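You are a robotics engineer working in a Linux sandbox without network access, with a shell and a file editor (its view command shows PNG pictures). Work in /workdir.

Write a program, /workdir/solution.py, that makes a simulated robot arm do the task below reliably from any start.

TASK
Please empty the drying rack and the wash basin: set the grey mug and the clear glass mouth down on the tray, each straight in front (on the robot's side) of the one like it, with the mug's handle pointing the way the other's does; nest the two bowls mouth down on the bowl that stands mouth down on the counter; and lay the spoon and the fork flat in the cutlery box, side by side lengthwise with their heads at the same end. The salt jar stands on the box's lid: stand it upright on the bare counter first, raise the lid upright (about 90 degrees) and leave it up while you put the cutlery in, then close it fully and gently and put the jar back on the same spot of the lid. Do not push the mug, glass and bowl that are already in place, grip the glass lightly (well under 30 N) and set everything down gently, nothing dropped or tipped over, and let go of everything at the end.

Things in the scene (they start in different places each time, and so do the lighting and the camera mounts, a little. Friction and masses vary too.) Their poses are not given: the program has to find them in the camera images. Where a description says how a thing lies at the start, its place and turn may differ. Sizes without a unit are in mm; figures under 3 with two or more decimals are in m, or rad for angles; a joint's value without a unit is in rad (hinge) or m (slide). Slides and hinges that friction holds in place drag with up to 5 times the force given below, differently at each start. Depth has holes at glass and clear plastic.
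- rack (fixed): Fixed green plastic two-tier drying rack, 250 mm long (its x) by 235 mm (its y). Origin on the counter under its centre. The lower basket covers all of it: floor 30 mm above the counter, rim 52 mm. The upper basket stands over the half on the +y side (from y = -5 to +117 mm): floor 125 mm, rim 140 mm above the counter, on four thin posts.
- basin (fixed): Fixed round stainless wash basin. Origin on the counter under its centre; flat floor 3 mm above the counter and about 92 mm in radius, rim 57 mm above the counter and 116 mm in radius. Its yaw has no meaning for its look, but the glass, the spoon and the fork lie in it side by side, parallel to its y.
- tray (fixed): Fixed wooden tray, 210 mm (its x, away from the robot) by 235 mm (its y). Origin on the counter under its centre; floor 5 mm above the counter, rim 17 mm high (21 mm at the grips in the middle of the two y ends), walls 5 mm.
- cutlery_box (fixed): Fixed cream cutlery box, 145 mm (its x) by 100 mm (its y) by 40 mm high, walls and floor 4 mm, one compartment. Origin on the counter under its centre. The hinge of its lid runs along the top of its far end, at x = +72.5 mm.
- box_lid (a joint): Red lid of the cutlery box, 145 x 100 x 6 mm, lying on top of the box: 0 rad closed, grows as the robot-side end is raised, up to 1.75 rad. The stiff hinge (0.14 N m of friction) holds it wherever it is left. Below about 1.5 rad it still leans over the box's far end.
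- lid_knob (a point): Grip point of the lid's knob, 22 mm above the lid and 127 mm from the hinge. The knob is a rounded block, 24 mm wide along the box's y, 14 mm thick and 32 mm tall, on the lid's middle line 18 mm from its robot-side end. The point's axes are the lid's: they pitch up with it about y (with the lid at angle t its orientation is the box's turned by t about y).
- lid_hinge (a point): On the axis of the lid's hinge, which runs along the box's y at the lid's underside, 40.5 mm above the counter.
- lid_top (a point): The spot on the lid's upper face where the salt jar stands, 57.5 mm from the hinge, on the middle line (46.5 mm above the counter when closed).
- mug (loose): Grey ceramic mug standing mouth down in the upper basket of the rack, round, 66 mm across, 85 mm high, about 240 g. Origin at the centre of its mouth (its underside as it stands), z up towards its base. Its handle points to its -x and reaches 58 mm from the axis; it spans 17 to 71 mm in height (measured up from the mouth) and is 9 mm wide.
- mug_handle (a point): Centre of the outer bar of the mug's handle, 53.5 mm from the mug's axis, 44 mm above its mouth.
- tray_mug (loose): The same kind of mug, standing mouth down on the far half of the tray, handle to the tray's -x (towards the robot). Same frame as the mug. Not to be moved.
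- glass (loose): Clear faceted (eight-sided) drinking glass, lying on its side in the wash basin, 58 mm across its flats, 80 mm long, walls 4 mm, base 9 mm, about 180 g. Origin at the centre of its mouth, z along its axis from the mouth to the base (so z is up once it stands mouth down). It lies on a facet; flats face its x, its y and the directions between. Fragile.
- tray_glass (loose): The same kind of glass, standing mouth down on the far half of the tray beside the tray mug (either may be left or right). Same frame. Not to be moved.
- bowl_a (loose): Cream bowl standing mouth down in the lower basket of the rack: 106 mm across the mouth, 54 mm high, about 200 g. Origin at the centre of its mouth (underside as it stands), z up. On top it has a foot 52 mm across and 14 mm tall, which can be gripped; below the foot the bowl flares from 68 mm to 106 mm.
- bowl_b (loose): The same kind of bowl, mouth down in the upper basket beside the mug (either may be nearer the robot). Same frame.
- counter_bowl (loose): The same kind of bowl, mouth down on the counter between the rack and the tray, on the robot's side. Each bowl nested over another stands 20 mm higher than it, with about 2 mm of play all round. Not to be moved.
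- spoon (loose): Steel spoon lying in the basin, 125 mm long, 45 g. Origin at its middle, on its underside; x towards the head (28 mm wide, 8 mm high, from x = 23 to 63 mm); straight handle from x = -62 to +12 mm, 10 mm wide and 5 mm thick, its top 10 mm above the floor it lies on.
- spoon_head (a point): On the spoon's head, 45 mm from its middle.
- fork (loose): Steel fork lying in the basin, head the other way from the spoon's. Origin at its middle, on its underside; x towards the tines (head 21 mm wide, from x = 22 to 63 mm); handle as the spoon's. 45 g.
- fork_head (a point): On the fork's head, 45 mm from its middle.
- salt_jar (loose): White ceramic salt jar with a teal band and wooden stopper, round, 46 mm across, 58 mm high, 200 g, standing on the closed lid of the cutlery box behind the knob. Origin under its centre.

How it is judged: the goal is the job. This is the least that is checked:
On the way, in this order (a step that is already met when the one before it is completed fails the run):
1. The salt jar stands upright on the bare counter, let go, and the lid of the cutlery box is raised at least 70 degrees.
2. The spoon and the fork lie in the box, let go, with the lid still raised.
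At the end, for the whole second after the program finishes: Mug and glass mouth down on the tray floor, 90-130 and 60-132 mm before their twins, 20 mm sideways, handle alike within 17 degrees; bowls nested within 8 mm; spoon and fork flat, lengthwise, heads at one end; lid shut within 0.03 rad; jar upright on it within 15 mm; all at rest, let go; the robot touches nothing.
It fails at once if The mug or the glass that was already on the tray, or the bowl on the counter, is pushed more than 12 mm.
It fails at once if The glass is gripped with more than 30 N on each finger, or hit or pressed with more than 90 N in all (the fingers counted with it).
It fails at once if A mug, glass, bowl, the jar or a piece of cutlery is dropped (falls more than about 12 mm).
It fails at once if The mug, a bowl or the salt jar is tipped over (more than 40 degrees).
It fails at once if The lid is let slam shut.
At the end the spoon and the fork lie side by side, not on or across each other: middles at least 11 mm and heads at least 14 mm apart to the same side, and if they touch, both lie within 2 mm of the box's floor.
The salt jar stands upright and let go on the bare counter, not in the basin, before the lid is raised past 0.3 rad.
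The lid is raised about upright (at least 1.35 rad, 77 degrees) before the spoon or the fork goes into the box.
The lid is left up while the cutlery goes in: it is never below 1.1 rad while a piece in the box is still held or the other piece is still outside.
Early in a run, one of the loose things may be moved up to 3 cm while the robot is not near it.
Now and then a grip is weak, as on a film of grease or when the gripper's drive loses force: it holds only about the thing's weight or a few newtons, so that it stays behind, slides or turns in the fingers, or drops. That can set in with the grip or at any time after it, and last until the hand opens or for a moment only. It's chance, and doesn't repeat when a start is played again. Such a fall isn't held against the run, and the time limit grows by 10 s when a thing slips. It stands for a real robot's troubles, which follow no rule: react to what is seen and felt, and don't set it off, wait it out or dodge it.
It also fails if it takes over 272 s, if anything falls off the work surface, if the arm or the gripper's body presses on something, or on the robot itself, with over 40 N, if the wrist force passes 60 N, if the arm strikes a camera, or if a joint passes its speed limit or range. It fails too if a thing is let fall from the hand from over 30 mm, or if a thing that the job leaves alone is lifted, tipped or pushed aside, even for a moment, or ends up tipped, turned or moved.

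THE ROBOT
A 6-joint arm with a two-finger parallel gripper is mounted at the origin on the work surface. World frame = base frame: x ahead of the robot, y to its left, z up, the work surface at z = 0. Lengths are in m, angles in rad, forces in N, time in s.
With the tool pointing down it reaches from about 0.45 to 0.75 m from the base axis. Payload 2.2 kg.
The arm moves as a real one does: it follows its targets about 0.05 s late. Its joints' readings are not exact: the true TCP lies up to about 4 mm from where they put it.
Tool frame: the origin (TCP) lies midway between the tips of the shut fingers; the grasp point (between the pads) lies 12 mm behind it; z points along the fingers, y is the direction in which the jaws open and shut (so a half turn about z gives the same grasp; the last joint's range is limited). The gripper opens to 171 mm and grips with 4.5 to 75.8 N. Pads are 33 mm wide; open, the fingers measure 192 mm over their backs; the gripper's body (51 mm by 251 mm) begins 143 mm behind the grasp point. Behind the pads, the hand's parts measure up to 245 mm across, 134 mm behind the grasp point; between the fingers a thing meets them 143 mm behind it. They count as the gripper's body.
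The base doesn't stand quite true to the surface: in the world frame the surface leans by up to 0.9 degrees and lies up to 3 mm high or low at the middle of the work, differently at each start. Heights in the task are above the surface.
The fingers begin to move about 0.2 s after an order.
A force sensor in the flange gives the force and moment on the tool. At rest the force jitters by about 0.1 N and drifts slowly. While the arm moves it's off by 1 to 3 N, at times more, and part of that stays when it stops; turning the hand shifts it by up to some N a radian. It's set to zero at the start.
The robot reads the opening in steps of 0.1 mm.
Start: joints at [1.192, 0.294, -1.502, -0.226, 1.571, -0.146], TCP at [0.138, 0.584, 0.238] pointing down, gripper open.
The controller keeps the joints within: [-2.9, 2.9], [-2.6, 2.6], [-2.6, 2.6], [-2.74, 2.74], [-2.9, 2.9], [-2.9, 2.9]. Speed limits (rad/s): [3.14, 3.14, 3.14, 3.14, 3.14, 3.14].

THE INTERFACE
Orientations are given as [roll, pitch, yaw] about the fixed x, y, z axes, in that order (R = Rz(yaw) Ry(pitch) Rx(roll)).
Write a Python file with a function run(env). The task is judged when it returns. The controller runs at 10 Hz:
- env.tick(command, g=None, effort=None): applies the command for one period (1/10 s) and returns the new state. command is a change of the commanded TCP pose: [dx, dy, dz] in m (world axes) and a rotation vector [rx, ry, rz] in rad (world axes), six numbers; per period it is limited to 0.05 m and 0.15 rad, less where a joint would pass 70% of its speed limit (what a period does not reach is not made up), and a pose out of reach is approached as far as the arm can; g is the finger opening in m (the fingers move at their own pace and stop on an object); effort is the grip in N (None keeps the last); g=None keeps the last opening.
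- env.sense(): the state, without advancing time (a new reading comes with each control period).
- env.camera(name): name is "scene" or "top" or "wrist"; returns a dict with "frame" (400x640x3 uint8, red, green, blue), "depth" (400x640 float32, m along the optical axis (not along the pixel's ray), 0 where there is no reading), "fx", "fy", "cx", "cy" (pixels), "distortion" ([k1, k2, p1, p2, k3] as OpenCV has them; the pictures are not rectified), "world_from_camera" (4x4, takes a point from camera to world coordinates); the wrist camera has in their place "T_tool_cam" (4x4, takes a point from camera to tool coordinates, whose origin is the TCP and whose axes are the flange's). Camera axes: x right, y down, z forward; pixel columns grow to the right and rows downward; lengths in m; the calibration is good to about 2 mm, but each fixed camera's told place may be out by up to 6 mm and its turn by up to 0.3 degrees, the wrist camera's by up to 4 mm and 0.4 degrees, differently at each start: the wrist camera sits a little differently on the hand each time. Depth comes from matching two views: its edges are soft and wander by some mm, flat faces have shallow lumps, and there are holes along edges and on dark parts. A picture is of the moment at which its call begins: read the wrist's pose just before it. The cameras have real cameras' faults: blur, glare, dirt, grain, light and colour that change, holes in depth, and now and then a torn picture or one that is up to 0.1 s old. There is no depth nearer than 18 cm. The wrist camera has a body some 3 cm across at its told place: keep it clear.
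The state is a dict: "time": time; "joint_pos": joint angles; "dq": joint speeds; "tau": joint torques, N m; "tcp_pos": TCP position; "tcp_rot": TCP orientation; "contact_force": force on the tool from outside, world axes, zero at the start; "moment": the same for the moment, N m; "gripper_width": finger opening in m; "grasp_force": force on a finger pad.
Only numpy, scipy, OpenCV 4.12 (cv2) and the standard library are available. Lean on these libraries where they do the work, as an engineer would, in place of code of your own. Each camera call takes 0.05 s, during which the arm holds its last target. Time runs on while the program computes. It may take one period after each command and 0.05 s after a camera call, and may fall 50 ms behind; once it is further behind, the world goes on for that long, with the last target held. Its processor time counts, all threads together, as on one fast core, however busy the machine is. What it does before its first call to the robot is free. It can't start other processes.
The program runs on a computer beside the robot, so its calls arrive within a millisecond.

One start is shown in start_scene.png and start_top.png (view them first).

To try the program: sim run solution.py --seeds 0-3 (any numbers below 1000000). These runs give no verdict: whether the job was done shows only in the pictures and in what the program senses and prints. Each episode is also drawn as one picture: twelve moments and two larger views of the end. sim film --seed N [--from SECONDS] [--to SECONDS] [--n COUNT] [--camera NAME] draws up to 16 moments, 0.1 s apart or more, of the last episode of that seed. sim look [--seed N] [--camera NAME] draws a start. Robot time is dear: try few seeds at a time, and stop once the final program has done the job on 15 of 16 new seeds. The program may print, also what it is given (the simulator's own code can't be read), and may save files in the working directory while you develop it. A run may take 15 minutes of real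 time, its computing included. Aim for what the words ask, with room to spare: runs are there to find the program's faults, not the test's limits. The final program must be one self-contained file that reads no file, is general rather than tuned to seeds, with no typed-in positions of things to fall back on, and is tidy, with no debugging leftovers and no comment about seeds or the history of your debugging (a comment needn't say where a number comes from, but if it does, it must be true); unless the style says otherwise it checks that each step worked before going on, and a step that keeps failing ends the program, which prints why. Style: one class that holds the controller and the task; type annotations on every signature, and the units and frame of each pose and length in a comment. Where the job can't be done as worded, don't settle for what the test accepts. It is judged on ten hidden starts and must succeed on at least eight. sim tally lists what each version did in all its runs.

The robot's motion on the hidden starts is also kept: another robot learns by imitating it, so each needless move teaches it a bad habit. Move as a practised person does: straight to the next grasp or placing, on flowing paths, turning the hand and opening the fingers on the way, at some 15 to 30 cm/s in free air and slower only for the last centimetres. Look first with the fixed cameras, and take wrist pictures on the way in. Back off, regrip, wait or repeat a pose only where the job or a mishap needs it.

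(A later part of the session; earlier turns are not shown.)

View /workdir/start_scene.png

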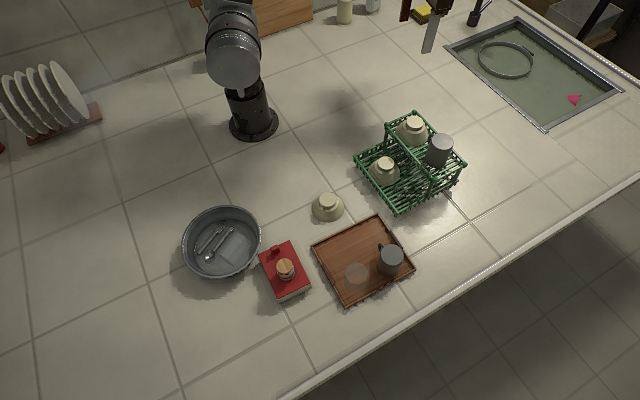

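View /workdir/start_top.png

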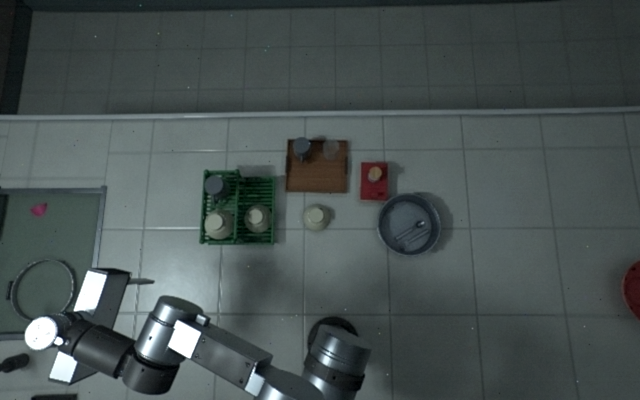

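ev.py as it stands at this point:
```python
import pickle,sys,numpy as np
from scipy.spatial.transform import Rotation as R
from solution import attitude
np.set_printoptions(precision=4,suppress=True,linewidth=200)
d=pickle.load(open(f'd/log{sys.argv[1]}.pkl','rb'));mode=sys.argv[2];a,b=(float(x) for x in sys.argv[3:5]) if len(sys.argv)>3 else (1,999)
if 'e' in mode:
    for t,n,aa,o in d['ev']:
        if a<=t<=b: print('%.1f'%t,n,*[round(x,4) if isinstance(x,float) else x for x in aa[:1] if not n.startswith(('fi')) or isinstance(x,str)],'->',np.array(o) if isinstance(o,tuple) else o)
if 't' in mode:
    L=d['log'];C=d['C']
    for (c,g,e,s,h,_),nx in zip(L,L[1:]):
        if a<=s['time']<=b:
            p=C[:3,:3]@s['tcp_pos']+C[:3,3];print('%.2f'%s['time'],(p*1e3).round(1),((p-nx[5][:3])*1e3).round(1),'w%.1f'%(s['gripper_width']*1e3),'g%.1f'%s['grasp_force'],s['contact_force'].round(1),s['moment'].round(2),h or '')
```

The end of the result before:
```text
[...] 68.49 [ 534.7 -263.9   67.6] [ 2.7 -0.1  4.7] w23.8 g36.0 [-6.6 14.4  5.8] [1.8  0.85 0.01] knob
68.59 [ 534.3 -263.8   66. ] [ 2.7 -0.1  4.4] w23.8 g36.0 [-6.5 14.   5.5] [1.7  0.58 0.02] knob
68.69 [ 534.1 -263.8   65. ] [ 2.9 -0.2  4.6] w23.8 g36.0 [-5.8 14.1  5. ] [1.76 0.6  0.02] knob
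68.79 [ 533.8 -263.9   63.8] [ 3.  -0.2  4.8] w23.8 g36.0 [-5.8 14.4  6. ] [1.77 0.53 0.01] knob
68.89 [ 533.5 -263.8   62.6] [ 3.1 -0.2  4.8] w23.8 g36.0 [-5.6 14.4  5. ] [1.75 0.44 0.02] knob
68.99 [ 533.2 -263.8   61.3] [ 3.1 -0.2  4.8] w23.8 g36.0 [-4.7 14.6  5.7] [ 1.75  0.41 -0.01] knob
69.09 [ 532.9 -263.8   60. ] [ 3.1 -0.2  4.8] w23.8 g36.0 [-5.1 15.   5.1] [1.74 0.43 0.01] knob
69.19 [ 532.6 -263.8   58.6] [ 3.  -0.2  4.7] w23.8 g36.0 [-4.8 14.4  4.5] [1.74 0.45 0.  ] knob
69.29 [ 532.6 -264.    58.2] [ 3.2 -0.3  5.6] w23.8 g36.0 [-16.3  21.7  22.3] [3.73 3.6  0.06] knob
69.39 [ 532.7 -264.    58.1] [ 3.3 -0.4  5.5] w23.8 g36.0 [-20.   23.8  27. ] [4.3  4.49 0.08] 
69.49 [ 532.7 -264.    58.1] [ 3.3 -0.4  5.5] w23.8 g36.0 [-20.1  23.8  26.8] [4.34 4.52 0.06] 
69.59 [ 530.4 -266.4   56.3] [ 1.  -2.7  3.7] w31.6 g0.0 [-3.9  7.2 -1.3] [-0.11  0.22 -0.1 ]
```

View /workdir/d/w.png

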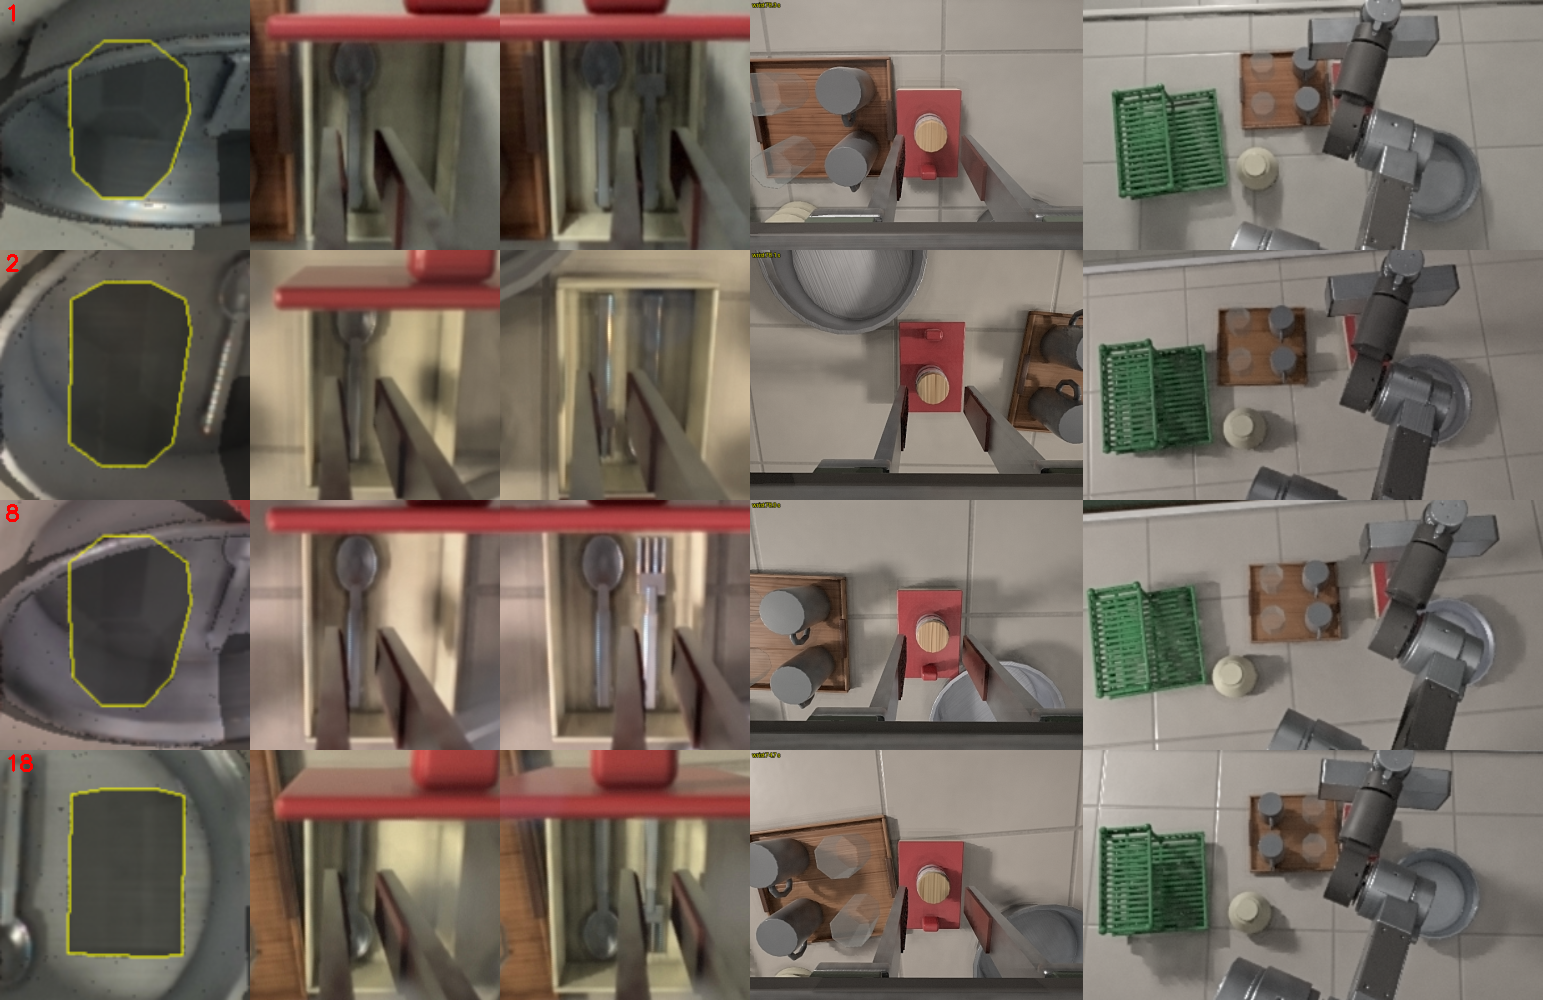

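```bash
cd /workdir; python3 ev.py 2 t 54.9 55.8; python3 ev.py 8 t 63.1 63.9;python3 ev.py 18 t 6.6 7.8; python3 ev.py 8 t 40.7 41.5; for s in 1 2 8 18; do python3 ev.py $s e 1 26| grep -e 'look mug' -e 'tray mug' -e 'd mug' -e counter -e 'd upper'| sed 's/find_round//;s/ 0\.    \]//' | tr '\n' ' ' | tr -s ' '; echo; echo; done
```

```text
54.92 [ 586.3 -172.1    6.7] [ 0.8 -0.3  1.4] w9.9 g16.0 [-2.5 -1.7 -0.7] [-0.02  0.01 -0.03] piece
55.02 [ 586.2 -172.     5.5] [ 0.7 -0.3  1.2] w9.9 g16.0 [-2.8 -1.4 -0. ] [-0.04  0.02 -0.04] piece
55.12 [ 586.7 -172.3    5. ] [ 1.1 -0.6  1.7] w9.9 g16.0 [-3.3 -1.2  3.9] [ 0.01  0.39 -0.04] piece
55.22 [ 587.  -172.5    5. ] [ 1.5 -0.8  1. ] w9.9 g16.0 [-2.8 -1.5  5.2] [-0.06  0.27 -0.03] 
55.32 [ 587.  -172.4    5. ] [ 1.4 -0.7  1. ] w9.9 g16.0 [-2.1 -1.6  4.2] [-0.16 -0.01 -0.02] 
55.42 [ 585.4 -171.     3.4] [-0.2  0.7 -0.6] w17.4 g8.8 [-12.1   5.4  16.4] [ 1.82  2.94 -0.16] 
55.52 [ 584.2 -171.     4.1] [-1.4  0.7 -3.7] w20.6 g0.0 [-3.3 -2.  -2.4] [-0.1   0.19 -0.02] 
55.62 [ 584.2 -170.4    9.9] [-1.4  1.3 -5.6] w21.0 g0.0 [-2.2 -0.8 -2. ] [ 0.01  0.02 -0.03] 
55.72 [ 584.4 -170.8   20.9] [-1.2  0.9 -7. ] w21.0 g0.0 [-3.6 -1.7 -1.2] [-0.06  0.07 -0.04] 
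63.14 [ 585.5 -282.4   10.4] [ 0.7 -0.2  1.2] w9.9 g16.0 [-1.7  9.2  0.1] [ 0.01  0.03 -0.11] piece
63.24 [ 585.6 -282.5    9.5] [ 0.7 -0.3  1.3] w9.9 g16.0 [-2.9  8.8  1.9] [ 0.07  0.26 -0.11] piece
63.34 [ 586.3 -283.     9.4] [ 1.4 -0.8  2.2] w9.9 g16.0 [-2.8  8.3  6.1] [ 0.12  0.48 -0.1 ] piece
63.44 [ 586.5 -283.2    9.4] [ 1.7 -1.   1.2] w9.9 g16.0 [-1.9  7.9  6.3] [-0.02  0.26 -0.09] 
63.54 [ 586.4 -283.1    9.5] [ 1.6 -0.9  1.2] w9.9 g16.0 [-0.9  7.6  4.4] [-0.15  0.02 -0.08] 
63.64 [ 585.  -281.2    7.7] [ 0.1  1.  -0.5] w17.3 g8.7 [-11.1  17.   15.2] [ 2.44  2.7  -0.25] 
63.74 [ 583.7 -281.4    8.2] [-1.1  0.8 -3.8] w20.6 g0.0 [-4.1  8.4 -1.5] [ 0.01  0.17 -0.09] 
63.84 [ 583.5 -280.8   13.8] [-1.3  1.4 -6.1] w21.0 g0.0 [-2.3  8.1 -1.9] [ 0.03 -0.02 -0.09] 
6.69 [560.9  98.4 121.9] [0.2 3.4 9.8] w65.7 g20.0 [2.7 6.3 1.4] [ 0.57  0.08 -0.12] mug
6.79 [563.3  93.6 107.3] [ 2.1 -0.3  9.3] w65.7 g20.0 [ 5.   0.2 -2.9] [-0.38 -0.07 -0.15] mug
6.94 [561.7  93.5  92.8] [1.  2.7 7.5] w65.7 g20.0 [ 3.8  2.5 -0.8] [ 0.29 -0.1  -0.09] mug
7.04 [563.7  89.6  83. ] [3.6 1.7 9.2] w65.7 g20.0 [ 2.9  0.5 -3.6] [-0.07 -0.03 -0.14] mug
7.14 [560.   87.5  69.3] [-0.1 -0.2  4.2] w65.7 g20.0 [ 2.   1.  -4.9] [-0.19  0.19 -0.13] mug
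7.24 [561.2  87.9  62.7] [1.1 0.1 3.8] w65.7 g20.0 [ 2.2  0.9 -2.4] [ 0.    0.06 -0.11] mug
7.34 [561.4  87.9  57.8] [1.4 0.1 3.3] w65.7 g20.0 [ 4.   1.1 -3.1] [ 0.    0.08 -0.11] mug
7.44 [561.   87.7  53.9] [ 0.9 -0.1  1.9] w65.7 g20.0 [-4.7  3.2 11.9] [-0.11  1.91 -0.12] mug
7.54 [562.2  87.8  54. ] [ 2.2 -0.   2. ] w65.7 g20.0 [2.7 1.3 2. ] [-0.06  0.25 -0.12] 
7.64 [562.2  87.8  54. ] [ 2.2 -0.   2. ] w65.7 g20.0 [3.1 1.8 2. ] [-0.08  0.12 -0.13] 
7.74 [561.1  87.8  53. ] [ 1. -0.  1.] w73.5 g0.0 [4.  1.4 0.1] [-0.02  0.09 -0.13] 
40.74 [535.7  53.4  54.4] [-0.3 -0.3 -4.8] w74.0 g0.0 [ 2.4 11.5 -7.7] [ 0.85  1.01 -0.07] 
40.84 [535.8  53.4  65.1] [-0.1 -0.3 -6.4] w74.0 g0.0 [ 1.9 10.9 -7.2] [ 0.87  1.03 -0.05] 
40.94 [536.2  53.4  79.2] [ 0.3 -0.3 -5.3] w74.0 g0.0 [ 0.2 11.8 -6.8] [ 0.82  0.93 -0.02] 
41.04 [536.4  53.4  93. ] [ 0.4 -0.3 -4.7] w74.0 g0.0 [ 0.4 12.1 -4.9] [ 0.82  0.92 -0.01] 
41.24 [534.1  51.9  99. ] [ -1.8   3.  -12.9] w74.0 g0.0 [ -0.   13.6 -13.4] [ 1.26  1.41 -0.01] 
41.34 [534.8  43.7 115. ] [-1.   8.4 -9.5] w74.0 g0.0 [-1.4 14.  -7.8] [1.05 0.98 0.11] 
41.44 [535.3  26.3 128.5] [-0.4 10.5 -6. ] w66.2 g0.0 [ 0.4 15.1 -4.4] [0.96 0.86 0.1 ] 
3.1 mug -> [0.424 0.3716 0.2124 2.2951] 3.3 mug -> [0.4241 0.3714 0.2124 2.2956] 3.3 look mug -> [0.4241 0.3715 0.2124 2.2954] 7.3 tray mug -> [ 0.6835 -0.021 0.0939 3.1196] 7.5 tray mug -> [ 0.6838 -0.021 0.0938 -3.1676] 9.6 mug -> [ 0.5771 -0.0218 0.0938 -3.1272] 11.8 upper bowl -> [0.5401 0.3844 0.1814 11.9 upper bowl -> [0.5402 0.3844 0.1814 14.7 counter bowl -> [0.4145 0.1122 0.0571 14.8 counter bowl -> [0.4143 0.1124 0.0572 18.0 upper bowl -> [0.4152 0.1128 0.0771 21.0 tray mug -> [ 0.685 -0.0144 0.0898 3.0905] 21.0 tray mug -> [ 0.6799 -0.0099 0.0902 3.1707] 21.7 upper bowl -> [0.4141 0.1138 0.0771 21.9 upper bowl -> [0.4146 0.1141 0.0771 

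3.2 mug -> [0.4249 0.4035 0.2066 2.0537] 3.3 mug -> [0.425 0.4036 0.2066 2.0544] 3.3 look mug -> [0.425 0.4036 0.2066 2.054 ] 7.4 tray mug -> [0.6585 0.026 0.0874 3.029 ] 7.6 tray mug -> [0.6588 0.0259 0.0873 3.0306] 10.3 mug -> [ 0.5521 0.0322 0.0871 -3.1943] 12.4 upper bowl -> [0.5453 0.4079 0.1754 12.6 upper bowl -> [0.5455 0.4081 0.1754 15.3 counter bowl -> [0.3947 0.1443 0.052 15.4 counter bowl -> [0.3943 0.1443 0.0521 18.7 upper bowl -> [0.3945 0.1442 0.0708 21.7 tray mug -> [0.665 0.032 0.0915 3.0617] 21.7 tray mug -> [0.6571 0.034 0.0898 3.0818] 22.4 upper bowl -> [0.3934 0.1467 0.0718 22.6 upper bowl -> [0.3936 0.1464 0.0718 

3.0 mug -> [ 0.5602 0.4211 0.2143 -2.7479] 3.2 mug -> [ 0.5603 0.4214 0.2143 -2.7347] 3.2 look mug -> [ 0.5603 0.4212 0.2143 -2.7413] 7.3 tray mug -> [ 0.6373 -0.0647 0.0931 -3.1933] 7.4 tray mug -> [ 0.637 -0.0643 0.093 3.0988] 9.6 mug -> [ 0.5304 -0.06 0.093 3.0798] 12.2 upper bowl -> [0.4433 0.4135 0.1835 12.3 upper bowl -> [0.4435 0.4135 0.1835 14.9 counter bowl -> [0.4027 0.1631 0.0584 15.1 counter bowl -> [0.4026 0.1631 0.0584 18.1 upper bowl -> [0.4031 0.1635 0.0775 21.0 tray mug -> [ 0.6423 -0.0638 0.0908 3.136 ] 21.0 tray mug -> [ 0.6366 -0.0588 0.0901 3.1585] 21.6 upper bowl -> [0.4018 0.1652 0.0782 21.7 upper bowl -> [0.4018 0.1653 0.0783 

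2.5 mug -> [ 0.4029 0.4251 0.215 -2.7423] 2.7 mug -> [ 0.403 0.4251 0.215 -2.7532] 2.7 look mug -> [ 0.4029 0.4251 0.215 -2.7478] 6.4 tray mug -> [ 0.6678 0.0913 0.0954 -3.105 ] 6.5 tray mug -> [ 0.668 0.0915 0.0953 -3.095 ] 8.4 mug -> [ 0.5616 0.0875 0.0951 -3.1115] 10.6 upper bowl -> [0.5182 0.4358 0.1838 10.7 upper bowl -> [0.5182 0.4358 0.1837 13.4 counter bowl -> [0.3974 0.1389 0.06 13.6 counter bowl -> [0.3976 0.1394 0.0601 16.8 upper bowl -> [0.3982 0.14 0.0791 19.7 tray mug -> [0.6721 0.0948 0.09 3.12 ] 19.7 tray mug -> [0.6661 0.0992 0.0903 0.2578] 20.6 upper bowl -> [0.397 0.1416 0.0796 20.7 upper bowl -> [0.3971 0.1416 0.0795
```

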